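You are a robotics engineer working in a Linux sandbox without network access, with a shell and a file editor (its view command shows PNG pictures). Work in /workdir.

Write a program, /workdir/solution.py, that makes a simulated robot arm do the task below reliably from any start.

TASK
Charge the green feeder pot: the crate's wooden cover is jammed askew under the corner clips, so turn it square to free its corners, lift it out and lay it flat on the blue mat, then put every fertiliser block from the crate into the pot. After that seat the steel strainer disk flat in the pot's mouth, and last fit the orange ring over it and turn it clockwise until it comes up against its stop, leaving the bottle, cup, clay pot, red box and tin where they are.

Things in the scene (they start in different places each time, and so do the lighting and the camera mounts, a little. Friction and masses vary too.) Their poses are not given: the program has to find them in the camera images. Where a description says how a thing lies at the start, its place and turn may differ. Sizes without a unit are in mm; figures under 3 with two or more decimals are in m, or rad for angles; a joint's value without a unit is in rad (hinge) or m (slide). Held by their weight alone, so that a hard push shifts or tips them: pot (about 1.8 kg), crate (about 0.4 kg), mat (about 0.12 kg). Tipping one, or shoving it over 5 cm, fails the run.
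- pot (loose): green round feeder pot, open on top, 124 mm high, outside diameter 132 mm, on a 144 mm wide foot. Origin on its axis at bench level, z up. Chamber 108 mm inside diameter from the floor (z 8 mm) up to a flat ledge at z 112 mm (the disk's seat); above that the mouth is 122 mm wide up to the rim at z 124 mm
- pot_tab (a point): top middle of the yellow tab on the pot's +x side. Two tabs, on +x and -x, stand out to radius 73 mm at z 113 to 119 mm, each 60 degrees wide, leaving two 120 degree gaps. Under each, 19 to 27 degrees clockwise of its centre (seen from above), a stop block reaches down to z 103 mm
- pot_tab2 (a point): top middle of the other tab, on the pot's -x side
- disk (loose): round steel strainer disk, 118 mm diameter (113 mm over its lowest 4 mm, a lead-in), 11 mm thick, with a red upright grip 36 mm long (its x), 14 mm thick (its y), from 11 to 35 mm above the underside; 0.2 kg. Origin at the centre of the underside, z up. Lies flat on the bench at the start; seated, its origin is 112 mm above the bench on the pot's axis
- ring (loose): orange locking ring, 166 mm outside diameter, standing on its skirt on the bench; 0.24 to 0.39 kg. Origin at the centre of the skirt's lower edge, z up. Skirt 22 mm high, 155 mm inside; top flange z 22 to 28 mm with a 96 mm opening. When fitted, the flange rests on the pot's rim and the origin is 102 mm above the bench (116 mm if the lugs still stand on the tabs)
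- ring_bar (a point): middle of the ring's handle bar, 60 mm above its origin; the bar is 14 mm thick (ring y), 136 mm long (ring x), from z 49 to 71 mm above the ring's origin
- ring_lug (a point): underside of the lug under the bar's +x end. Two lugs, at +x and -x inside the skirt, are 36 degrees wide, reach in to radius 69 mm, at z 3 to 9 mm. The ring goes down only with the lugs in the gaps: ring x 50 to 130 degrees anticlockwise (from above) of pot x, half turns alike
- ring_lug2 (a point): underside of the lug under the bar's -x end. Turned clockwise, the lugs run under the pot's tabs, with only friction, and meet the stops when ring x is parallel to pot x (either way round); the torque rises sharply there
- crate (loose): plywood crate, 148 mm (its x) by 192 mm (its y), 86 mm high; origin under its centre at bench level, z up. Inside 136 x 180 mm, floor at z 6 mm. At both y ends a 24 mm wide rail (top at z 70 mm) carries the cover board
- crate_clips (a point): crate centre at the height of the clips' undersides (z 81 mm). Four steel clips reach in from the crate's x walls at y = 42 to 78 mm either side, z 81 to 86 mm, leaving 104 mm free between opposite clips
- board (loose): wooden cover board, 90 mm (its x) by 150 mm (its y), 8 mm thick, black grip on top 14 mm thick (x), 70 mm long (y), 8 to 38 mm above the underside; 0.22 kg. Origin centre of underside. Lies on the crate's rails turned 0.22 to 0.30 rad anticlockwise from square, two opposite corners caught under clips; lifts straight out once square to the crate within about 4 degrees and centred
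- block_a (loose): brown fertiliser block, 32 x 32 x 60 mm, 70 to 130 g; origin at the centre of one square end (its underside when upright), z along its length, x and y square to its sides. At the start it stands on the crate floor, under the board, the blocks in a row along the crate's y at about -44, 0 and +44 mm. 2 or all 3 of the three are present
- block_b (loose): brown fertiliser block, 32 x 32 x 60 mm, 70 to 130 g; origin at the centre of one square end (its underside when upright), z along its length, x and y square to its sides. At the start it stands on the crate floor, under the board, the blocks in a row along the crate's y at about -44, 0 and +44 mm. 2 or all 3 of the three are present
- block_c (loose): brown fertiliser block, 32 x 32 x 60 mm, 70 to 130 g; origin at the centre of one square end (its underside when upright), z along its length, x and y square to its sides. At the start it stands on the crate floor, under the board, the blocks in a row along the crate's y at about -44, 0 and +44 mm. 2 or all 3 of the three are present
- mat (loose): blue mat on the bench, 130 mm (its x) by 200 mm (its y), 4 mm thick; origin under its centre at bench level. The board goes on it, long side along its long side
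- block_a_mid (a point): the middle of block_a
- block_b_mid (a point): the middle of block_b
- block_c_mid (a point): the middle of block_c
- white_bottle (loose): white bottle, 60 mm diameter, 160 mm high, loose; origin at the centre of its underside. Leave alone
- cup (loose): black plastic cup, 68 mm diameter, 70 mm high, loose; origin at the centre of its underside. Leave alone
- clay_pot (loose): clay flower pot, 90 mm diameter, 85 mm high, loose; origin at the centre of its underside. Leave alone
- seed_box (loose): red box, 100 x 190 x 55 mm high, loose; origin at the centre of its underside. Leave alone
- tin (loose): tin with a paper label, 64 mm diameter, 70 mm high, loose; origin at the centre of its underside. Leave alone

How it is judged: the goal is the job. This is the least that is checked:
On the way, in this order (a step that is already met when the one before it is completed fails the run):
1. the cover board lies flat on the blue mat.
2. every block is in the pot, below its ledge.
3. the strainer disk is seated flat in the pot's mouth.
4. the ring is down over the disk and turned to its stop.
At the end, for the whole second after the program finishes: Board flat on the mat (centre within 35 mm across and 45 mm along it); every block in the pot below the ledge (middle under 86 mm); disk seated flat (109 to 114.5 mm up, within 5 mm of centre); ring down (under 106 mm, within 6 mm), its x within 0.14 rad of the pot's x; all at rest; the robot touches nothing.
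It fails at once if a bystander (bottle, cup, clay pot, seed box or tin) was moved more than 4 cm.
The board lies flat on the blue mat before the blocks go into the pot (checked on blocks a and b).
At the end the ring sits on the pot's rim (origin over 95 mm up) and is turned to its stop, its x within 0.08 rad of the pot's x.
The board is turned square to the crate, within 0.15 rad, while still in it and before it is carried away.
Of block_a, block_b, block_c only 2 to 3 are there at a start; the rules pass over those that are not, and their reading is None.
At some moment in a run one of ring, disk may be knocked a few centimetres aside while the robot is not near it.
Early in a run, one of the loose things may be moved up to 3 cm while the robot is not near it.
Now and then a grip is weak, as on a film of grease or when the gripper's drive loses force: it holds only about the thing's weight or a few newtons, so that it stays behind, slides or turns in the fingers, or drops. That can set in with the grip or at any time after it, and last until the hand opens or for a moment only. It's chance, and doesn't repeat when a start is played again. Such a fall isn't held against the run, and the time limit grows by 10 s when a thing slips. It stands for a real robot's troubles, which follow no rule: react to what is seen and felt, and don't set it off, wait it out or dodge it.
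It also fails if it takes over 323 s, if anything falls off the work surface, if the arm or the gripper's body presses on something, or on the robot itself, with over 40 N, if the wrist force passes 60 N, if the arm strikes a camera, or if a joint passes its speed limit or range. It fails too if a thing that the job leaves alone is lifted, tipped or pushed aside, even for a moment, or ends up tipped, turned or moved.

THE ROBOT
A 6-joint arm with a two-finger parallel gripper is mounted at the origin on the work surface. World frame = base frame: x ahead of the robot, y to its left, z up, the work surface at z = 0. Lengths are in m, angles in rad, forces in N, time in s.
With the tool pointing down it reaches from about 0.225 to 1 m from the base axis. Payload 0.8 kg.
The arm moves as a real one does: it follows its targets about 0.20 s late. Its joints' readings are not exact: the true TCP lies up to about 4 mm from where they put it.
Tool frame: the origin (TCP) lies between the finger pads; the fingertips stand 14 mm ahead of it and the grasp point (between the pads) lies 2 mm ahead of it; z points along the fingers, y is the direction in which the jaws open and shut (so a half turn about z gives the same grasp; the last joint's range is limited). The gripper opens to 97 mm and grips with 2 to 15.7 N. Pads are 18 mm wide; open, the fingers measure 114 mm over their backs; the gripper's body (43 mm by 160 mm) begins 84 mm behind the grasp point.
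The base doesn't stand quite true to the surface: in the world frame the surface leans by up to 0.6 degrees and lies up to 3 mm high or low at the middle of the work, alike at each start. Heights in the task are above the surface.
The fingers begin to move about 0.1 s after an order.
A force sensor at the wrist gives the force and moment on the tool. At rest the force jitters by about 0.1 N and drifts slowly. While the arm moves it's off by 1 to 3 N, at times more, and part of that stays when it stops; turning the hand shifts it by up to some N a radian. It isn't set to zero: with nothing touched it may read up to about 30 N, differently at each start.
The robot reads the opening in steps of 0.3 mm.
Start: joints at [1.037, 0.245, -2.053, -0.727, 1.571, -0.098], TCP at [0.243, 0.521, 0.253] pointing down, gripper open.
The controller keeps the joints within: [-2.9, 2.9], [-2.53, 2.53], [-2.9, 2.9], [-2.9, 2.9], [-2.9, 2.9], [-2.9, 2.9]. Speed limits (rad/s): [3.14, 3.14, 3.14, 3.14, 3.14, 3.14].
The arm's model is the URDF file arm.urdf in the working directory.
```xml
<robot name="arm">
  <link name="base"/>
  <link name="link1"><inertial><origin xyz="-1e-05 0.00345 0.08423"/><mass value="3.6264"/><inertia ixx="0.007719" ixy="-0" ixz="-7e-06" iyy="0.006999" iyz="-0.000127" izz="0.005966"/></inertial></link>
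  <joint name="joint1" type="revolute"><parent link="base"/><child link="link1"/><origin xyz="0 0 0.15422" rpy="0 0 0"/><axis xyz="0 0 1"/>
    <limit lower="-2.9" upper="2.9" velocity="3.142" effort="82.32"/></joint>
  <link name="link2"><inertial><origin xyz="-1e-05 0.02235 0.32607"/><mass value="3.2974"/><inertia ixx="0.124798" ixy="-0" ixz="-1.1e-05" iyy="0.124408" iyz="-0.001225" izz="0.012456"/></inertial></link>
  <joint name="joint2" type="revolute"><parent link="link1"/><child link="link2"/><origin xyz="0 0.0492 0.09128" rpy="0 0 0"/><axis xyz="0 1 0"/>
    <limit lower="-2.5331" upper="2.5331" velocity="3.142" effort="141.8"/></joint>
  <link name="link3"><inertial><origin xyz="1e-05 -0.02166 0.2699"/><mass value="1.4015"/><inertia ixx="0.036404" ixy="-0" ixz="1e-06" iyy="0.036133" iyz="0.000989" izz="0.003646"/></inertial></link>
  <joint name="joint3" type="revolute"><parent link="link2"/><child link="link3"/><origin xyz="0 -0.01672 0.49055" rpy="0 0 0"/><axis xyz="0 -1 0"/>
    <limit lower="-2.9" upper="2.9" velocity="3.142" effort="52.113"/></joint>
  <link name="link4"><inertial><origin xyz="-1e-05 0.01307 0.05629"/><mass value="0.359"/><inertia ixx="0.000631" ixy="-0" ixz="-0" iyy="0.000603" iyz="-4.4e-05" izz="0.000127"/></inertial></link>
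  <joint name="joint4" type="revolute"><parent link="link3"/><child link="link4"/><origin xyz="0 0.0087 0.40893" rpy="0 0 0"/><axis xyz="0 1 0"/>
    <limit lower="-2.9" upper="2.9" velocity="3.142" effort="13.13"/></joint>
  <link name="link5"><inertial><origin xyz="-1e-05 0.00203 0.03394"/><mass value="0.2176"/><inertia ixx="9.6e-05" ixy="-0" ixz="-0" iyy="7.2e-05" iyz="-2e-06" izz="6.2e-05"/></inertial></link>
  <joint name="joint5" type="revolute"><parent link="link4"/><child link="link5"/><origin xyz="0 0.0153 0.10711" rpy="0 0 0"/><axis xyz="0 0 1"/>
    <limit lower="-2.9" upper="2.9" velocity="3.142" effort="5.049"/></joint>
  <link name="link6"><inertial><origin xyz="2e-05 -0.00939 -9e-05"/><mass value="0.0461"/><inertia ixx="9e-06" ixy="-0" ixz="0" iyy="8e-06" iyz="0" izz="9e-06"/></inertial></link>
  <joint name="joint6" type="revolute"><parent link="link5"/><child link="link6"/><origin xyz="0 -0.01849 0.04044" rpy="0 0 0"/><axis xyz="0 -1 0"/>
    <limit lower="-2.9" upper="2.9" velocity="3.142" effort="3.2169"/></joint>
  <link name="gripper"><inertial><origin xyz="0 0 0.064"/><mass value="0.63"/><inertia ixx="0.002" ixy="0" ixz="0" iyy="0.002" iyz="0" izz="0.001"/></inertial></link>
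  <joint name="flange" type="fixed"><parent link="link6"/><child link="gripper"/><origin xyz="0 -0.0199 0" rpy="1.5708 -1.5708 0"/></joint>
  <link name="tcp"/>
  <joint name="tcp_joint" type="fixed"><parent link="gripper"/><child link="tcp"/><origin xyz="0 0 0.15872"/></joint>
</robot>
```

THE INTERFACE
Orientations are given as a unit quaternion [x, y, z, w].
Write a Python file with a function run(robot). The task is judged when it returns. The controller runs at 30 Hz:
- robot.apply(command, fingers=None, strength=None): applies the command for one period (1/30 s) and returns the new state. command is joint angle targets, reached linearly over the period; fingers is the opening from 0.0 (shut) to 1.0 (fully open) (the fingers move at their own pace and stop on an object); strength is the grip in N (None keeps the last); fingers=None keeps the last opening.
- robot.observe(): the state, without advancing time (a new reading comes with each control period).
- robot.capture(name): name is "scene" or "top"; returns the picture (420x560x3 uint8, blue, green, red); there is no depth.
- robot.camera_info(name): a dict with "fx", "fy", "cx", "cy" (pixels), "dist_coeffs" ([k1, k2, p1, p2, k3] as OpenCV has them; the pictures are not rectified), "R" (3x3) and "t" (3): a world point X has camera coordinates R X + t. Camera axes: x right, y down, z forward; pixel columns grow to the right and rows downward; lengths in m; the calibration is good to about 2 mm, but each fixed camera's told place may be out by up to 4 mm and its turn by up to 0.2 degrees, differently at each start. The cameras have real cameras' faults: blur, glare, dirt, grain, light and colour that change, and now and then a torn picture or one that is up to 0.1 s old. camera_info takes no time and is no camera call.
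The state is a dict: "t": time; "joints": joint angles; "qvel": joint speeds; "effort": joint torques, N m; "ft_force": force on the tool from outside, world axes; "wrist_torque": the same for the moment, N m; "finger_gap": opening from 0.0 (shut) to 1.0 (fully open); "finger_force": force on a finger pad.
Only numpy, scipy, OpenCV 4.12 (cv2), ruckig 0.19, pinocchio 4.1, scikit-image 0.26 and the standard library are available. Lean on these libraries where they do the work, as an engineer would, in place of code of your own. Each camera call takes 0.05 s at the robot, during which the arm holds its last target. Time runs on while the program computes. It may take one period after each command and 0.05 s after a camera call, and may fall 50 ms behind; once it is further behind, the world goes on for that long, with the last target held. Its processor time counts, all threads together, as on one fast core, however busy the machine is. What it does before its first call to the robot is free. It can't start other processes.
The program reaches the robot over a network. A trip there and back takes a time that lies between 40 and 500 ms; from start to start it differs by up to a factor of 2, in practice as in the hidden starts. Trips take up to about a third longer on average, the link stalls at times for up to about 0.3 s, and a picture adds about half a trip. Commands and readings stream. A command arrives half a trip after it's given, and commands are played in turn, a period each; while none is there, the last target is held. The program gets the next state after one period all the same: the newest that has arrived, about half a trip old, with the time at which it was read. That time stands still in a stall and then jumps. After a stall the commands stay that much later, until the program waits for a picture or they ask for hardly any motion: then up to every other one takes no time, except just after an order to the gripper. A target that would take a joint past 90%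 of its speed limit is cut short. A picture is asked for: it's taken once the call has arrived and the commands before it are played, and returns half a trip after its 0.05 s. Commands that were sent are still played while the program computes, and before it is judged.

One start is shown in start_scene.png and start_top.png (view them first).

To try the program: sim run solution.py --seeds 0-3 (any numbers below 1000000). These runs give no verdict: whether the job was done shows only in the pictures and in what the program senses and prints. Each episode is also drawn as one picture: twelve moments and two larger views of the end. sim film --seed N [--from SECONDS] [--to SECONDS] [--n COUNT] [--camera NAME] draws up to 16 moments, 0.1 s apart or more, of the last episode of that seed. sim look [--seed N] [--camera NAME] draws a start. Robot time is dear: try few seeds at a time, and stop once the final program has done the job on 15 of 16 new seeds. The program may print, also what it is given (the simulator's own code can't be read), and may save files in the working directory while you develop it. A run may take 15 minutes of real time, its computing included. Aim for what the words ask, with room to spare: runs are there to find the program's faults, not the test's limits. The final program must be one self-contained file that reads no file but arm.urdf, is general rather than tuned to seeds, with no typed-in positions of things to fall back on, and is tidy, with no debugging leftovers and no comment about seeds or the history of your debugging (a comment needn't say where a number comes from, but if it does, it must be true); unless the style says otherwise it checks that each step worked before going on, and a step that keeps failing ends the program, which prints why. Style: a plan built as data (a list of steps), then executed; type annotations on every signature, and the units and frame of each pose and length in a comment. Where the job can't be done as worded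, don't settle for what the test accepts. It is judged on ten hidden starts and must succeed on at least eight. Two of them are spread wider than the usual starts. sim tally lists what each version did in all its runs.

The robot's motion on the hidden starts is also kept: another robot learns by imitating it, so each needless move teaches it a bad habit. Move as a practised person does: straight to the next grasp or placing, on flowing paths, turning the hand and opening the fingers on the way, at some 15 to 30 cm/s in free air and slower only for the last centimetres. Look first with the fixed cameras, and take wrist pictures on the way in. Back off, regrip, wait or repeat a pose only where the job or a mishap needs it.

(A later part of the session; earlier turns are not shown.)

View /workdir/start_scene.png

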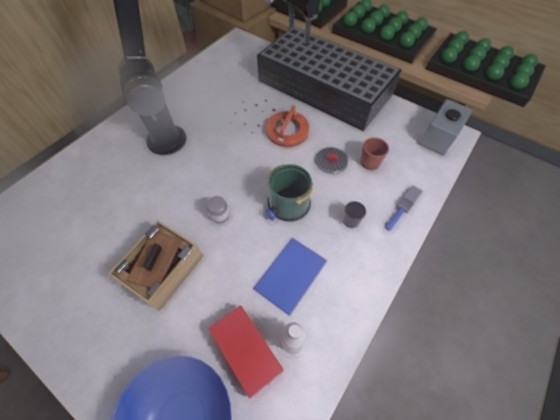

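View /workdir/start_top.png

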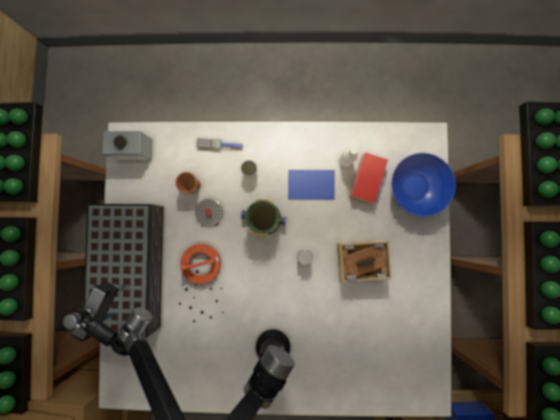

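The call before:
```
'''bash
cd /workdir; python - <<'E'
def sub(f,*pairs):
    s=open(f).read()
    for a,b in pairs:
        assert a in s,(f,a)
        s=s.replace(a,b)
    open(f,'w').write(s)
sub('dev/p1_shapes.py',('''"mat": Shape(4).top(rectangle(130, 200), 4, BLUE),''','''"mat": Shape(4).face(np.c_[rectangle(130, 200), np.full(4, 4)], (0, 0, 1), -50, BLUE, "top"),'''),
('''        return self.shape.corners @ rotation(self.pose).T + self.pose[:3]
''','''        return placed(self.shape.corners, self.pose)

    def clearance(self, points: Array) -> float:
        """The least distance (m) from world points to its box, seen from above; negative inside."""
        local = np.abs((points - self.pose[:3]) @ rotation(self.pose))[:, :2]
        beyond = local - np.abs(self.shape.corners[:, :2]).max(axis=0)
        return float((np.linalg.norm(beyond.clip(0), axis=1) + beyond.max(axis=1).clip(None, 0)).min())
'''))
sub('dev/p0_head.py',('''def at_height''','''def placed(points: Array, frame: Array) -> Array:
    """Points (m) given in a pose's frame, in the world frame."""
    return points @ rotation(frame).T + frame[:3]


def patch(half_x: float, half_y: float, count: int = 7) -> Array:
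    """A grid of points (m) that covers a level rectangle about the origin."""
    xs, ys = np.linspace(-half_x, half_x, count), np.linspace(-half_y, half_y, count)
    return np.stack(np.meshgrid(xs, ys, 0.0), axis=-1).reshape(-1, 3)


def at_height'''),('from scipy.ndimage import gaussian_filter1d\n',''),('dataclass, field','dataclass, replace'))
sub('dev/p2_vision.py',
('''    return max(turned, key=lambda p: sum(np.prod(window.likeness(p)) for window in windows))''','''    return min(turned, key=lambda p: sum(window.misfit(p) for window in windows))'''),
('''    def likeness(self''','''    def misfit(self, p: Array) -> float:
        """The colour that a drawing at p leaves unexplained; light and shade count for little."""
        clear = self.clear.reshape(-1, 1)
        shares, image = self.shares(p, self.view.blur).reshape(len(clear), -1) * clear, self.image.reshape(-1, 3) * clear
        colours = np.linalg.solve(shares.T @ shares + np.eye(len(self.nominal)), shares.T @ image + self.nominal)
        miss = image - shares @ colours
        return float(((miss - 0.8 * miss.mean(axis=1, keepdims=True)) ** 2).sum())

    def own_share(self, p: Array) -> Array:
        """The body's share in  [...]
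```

```text
seed 9: ran (46.74 s, 1.69 s of it while the program computed)
  peaks (forces smoothed over 0.04 s; joint_speed as a share of its limit): {'wrist_N': 8.1, 'joint_speed': 0.39}
  printed:
    0.50 pot 0.8311 [0.6122, 0.0755, -0.0016, 0.2631, 0.004, 0.0085]
    0.83 ring 0.8651 [0.4496, 0.2952, 0.0006, 0.1831, 0.004, 0.0085]
    0.93 disk 0.6065 [0.6697, 0.2523, -0.0014, 1.8491, 0.004, 0.0085]
    0.98 board 0.9519 [0.4175, -0.384, 0.0682, 0.3325, 0.004, 0.0085]
    5.64 board 0.9589 [0.4165, -0.3853, 0.0682, 0.3235, 0.004, 0.0085]
    7.25 took board 0.0139 15.6808
    11.78 board 0.9507 [0.6081, -0.1878, 0.0028, 0.0093, -0.0044, -0.057]
    11.89 hues [0.5375, 0.0376, 0.519]
    15.46 took block 0.0327 15.2829
    15.46 pot 0.8485 [0.6113, 0.0733, -0.0016, 0.2685, 0.004, 0.0085]
    20.25 hues [0.0565, 0.0623, 0.5114]
    24.93 took block 0.0324 15.5204
    24.93 pot 0.8275 [0.6111, 0.0732, -0.0016, 0.2675, 0.004, 0.0085]
    29.90 hues [0.0618, 0.0146, 0.0277]
    29.98 disk 0.6514 [0.6679, 0.2491, -0.0014, 1.8257, 0.004, 0.0085]
    32.48 disk 0.6048 [0.6683, 0.2487, -0.0014, 1.7712, 0.004, 0.0085]
    34.08 took disk 0.0139 15.6945
    34.08 pot 0.816 [0.611, 0.0729, -0.0016, 0.253, 0.004, 0.0085]
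    36.81 any [0.3746, -0.2478, 9.9297, 157.2192, 45.5329, 26.2769]
    36.88 disk 0.4914 [0.6105, 0.0794, 0.1627, 1.7711, 0.0045, 0.0327]
    36.88 lev [0.1779, 0.4309, 10.14, 0.0, 0.4618, 24.5021] [0.4438, -0.1865]
    38.47 contact 0.0175 [0.5403, -2.1503, 4.2771] [-0.2279, -0.0707, 0.0085]
    38.5 s, seat the disk: the disk caught on the pot
    39.98 any [-0.947, -0.4641, -3.5352, 280.3826, -59.7754, -17.5925]
    39.98 disk 0.3173 [0.6091, 0.0789, 0.1522, 1.7712, 0.0041, 0.009]
    39.8 s, seat the disk: cannot see the disk
    41.30 any [-1.0228, 1.5105, -6.3632, 57.169, -44.5127, -14.8518]
    41.30 disk 0.3445 [0.6089, 0.0813, 0.1446, 1.7711, -0.0377, -0.0019]
    41.2 s, seat the disk: cannot see the disk
    42.58 any [-0.5239, -0.0145, -3.79, 190.9252, -40.2216, -25.3704]
    42.58 disk 0.3311 [0.6097, 0.0793, 0.1524, 1.7711, 0.0041, 0.0085]
    42.5 s, seat the disk: cannot see the disk
    43.93 any [-0.9273, 0.6717, -4.6158, 246.0095, -46.9867, -16.886]
    43.93 disk 0.3406 [0.6095, 0.0796, 0.1524, 1.7711, 0.0041, 0.0085]
    43.8 s, seat the disk: cannot see the disk
    45.25 any [-0.988, 1.7455, -7.5422, 206.8377, -62.3326, -33.0329]
    45.33 disk 0.344 [0.609, 0.082, 0.1422, 1.7711, -0.0586, -0.0142]
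    45.2 s, seat the disk: cannot see the disk
    Stopped: could not seat the disk: cannot see the disk.
seed 10: stopped at 53.76 s: the program stopped with an error, or used up its computing time (53.76 s, 1.36 s of it while the program computed)
  peaks (forces smoothed over 0.04 s; joint_speed as a share of its limit): {'wrist_N': 6.46, 'joint_speed': 0.5}
  printed:
    Traceback (most recent call last):
      File "/workdir/dev/cur.py", line 1752, in run
        try: _run(L)
             ~~~~^^^
      File "/workdir/dev/cur.py", line 1726, in run
        (step.recover if failed else step.act)(job)
        ~~~~~~~~~~~~~~~~~~~~~~~~~~~~~~~~~~~~~~^^^^^
      File "/workdir/dev/cur.py", line 1659, in lock_ring
        DBG(arm, 'stop at', felt, wrap(job.load_at(arm.actual)[YAW] - scene["pot"][YAW], np.pi))
        ~~~^^^^^^^^^^^^^^^^^^^^^^^^^^^^^^^^^^^^^^^^^^^^^^^^^^^^^^^^^^^^^^^^^^^^^^^^^^^^^^^^^^^^^
      File "/workdir/dev/cur.py", line 1739, in DBG
        print(f"{LOG.r.observe()['t']:.2f}", *[np.round(x, 4).tolist() if not isinstance(x, str) else x for x in a])
                                               ~~~~~~~~^^^^^^
    numpy._core._exceptions._UFuncOutputCastingError: Cannot cast ufunc 'multiply' output from dtype('float64') to dtype('bool') with casting rule 'same_kind'
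    0.51 pot 0.8643 [0.5461, 0.0185, -0.0013, 2.7898, 0.004, 0.0085]
    0.78 ring 0.9589 [0.3791, 0.3225, 0.0014, 0.3942, 0.004, 0.0085]
    0.83 disk 0.7814 [0.5732, 0.3037, -0.0003, 2.6852, 0.004, 0.0085]
    0.83 board 0.9725 [0.5308, -0.3184, 0.0675, 0.4138, 0.004, 0.0085]
    5.54 board 0.971 [0.5317, -0.3193, 0.0675, 0.4092, 0.004, 0.0085]
    7.18 took board 0.0139 15.6992
    11.68 board 0.9544 [0.7036, -0.1502, -0.0037, 0.0212, -0.0065, -0.0049]
    11.80 hues [0.4069, -0.0132, 0.3698]
    15.32 took block 0.0324 15.513
    15.32 pot 0.8705 [0.5464, 0.0163, -0.0013, 2.7897, 0.004, 0.0085]
    19.51 hues [0.0198, -0.0151, 0.4225]
    23.66 took block 0.0324 15.4754
    23.71 pot 0.852 [0.5465, 0.0158, -0.0013, 2.793, 0.004, 0.0085]
    28.12 hues [0.0018, -0.013, 0.0083]
    28.20 disk 0.7837 [0.5739, 0.2993, -0.0003, 2.625, 0.004, 0.0085]
    31.04 disk 0.6584 [0.5741, 0.2964, -0.0003, 2.7974, 0.004, 0.0085]
    33.11 took disk 0.0139 15.7005
    33.11 pot 0.8217 [0.5465, 0.0155, -0.0013, 2.7952, 0.004, 0.0085]
    36.12 any [-4.782, 1.2306, -7.7196, -85.4714, -41.9224, -26.973]
    36.17 disk 0.3882 [0.5426, 0.0227, 0.1481, 2.7982, -0.0118, -0.0357]
    36.0 s, seat the disk: cannot see the disk
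    37.48 any [-4.2633, -0.4019, -0.9914, -137.9382, -13.8068, 13.275]
    37.48 disk 0.416 [0.5423, 0.0208, 0.1527, 2.798, 0.004, 0.0085]
    37.48 lev [-4.0937, -0.6454, 0.0, 0.0, 0.0, 0.0] [3.6368, 1.9869]
    40.19 disk 0.6987 [0.548, 0.0145, 0.1146, 2.9186, -0.0004, -0.0005]
    40.19 rel [-0.6388, 0.3042, 115.8507, 123.3675, 1.0266, 9.9861]
    40.38 ring 0.9438 [0.4232, 0.3108, 0.0014, 0.3748, 0.004, 0.0085]
    42.77 ring 0.9508 [0.4237, 0.3092, 0.0009, 0.405, 0.004, 0.0085]
    44.35 took ring 0.0139 15.6744
    44.35 pot 0.7617 [0.5459, 0.0161, -0.0013, 2.7937, 0.004, 0.0085]
    47.50 any [-1.9651, -2.6953, -1.6504, -16.3463, 15.2972, -30.71]
    47.50 ring 0.9595 [0.5429, 0.019, 0.1502, 0.909, 0.0041, 0.0088]
    47.50 lev [-2.6567, -3.2659, 0.0, 0.0, 0.0, 0.0] [-4.2091, 0.0888]
seed 11: stopped at 68.70 s: the program stopped with an error, or used up its computing time (68.7 s, 1.79 s of it while the program computed)
  peaks (forces smoothed over 0.04 s; joint_speed as a share of its limit): {'wrist_N': 11.04, 'joint_speed': 0.54}
  printed:
    Traceback (most recent call last):
      File "/workdir/dev/cur.py", line 1752, in run
        try: _run(L)
             ~~~~^^^
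      File "/workdir/dev/cur.py", line 1726, in run
        (step.recover if failed else step.act)(job)
        ~~~~~~~~~~~~~~~~~~~~~~~~~~~~~~~~~~~~~~^^^^^
      File "/workdir/dev/cur.py", line 1659, in lock_ring
        DBG(arm, 'stop at', felt, wrap(job.load_at(arm.actual)[YAW] - scene["pot"][YAW], np.pi))
        ~~~^^^^^^^^^^^^^^^^^^^^^^^^^^^^^^^^^^^^^^^^^^^^^^^^^^^^^^^^^^^^^^^^^^^^^^^^^^^^^^^^^^^^^
      File "/workdir/dev/cur.py", line 1739, in DBG
        print(f"{LOG.r.observe()['t']:.2f}", *[np.round(x, 4).tolist() if not isinstance(x, str) else x for x in a])
                                               ~~~~~~~~^^^^^^
    numpy._core._exceptions._UFuncOutputCastingError: Cannot cast ufunc 'multiply' output from dtype('float64') to dtype('bool') with casting rule 'same_kind'
    0.48 pot 0.8651 [0.4761, -0.0171, -0.0008, 2.6658, 0.004, 0.0085]
    0.72 ring 0.9631 [0.4, 0.3586, 0.0013, 0.7522, 0.004, 0.0085]
    0.81 disk 0.8248 [0.6078, 0.2962, -0.0007, 2.6068, 0.004, 0.0085]
    0.81 board 0.9035 [0.3899, -0.3273, 0.0687, 2.8058, 0.004, 0.0085]
    5.48 board 0.9212 [0.3929, -0.3249, 0.0686, 2.8091, 0.004, 0.0085]
    7.09 took board 0.0139 15.7004
    12.38 board 0.9215 [0.7105, -0.0297, -0.0097, 3.2186, 0.0067, 0.0439]
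    12.58 hues [0.6105, 0.47, -0.1016]
    17.01 took block 0.0324 15.5262
    17.05 pot 0.856 [0.4777, -0.0152, -0.0008, 2.6662, 0.004, 0.0085]
    21.41 hues [-0.0445, 0.4752, -0.0847]
    25.11 took block 0.0321 15.6981
    25.11 pot 0.8625 [0.478, -0.0154, -0.0008, 2.6658, 0.004, 0.0085]
    29.52 hues [0.0124, 0.5933, 0.3698]
    33.45 took block 0.0012 0.0
    33.5 s, put the blocks into the pot: the fingers missed the block
    36.78 hues [0.0223, -0.0333, -0.0593]
    41.88 disk 0.7526 [0.6626, 0.307, -0.0007, 2.5955, 0.004, 0.0085]
    44.90 disk 0.7215 [0.6613, 0.309, -0.0011, 2.6599, 0.004, 0.0085]
    46.53 took disk 0.0139 15.5347
    46.53 pot 0.8516 [0.4781, -0.0155, -0.0008, 2.6638, 0.004, 0.0085]
    49.92 any [-0.6699, -0.0842, -1.9973, 190.5358, -57.3263, -39.4202]
    49.92 disk 0.63 [0.4775, -0.0098, 0.1534, 2.2676, 0.0041, 0.0081]
    49.92 lev [-0.952, -0.4057, 0.0, 0.0, 0.0, 0.0] [0.2998, 0.9904]
    51.89 contact 0.0068 [-5.8569, -2.1245, 10.2024] [-0.1785, 0.7545, -0.03]
    51.9 s, seat the disk: the disk caught on the pot
    53.37 any [0.03, 0.374, -1.6644, 103.2507, -51.5239, -54.6315]
    53.37 disk 0.634 [0.4777, -0.0212, 0.153, 2.2677, 0.0042, 0.009]
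    53.37 lev [-0.1317, 0.2636, 0.0, 0.0, 0.0, 0.0] [0.2867, -0.0681]
    56.18 disk 0.7275 [0.4773, -0.0184, 0.1135, 2.4168, -0.0004, 0.0489]
    56.18 rel [0.4554, 2.9518, 114.2991, -247.13, 22.4374, -33.8706]
    56.18 ring 0.9645 [0.4019, 0.3578, 0.0013, 0.7534, 0.004, 0.0085]
    58.83 ring 0.9668 [0.4024, 0.3581, 0.0013, 0.7555, 0.004, 0.0085]
    60.42 took ring 0.0139 15.6276
    60.42 pot 0.803 [0.4784, -0.0157, -0.0008, 2.6639, 0.004, 0.0085]
    63.60 any [1.8468, -0.9844, -2.52, -7.0456, -11.0127, -4.8869]
    63.60 ring 0.931 [0.4802, -0.0108, 0.1504, 0.7793, 0.0044, 0.0093]
    63.60 lev [2.2035, -1.4325, 0.0, 0.0, 0.0, 0.0] [0.5609, -2.5675]
seed 9 drawn, picture: /workdir/pics/film_57_9.png
seed 10 drawn, picture: /workdir/pics/film_57_10.png
seed 11 drawn, picture: /workdir/pics/film_57_11.png
3 run
```

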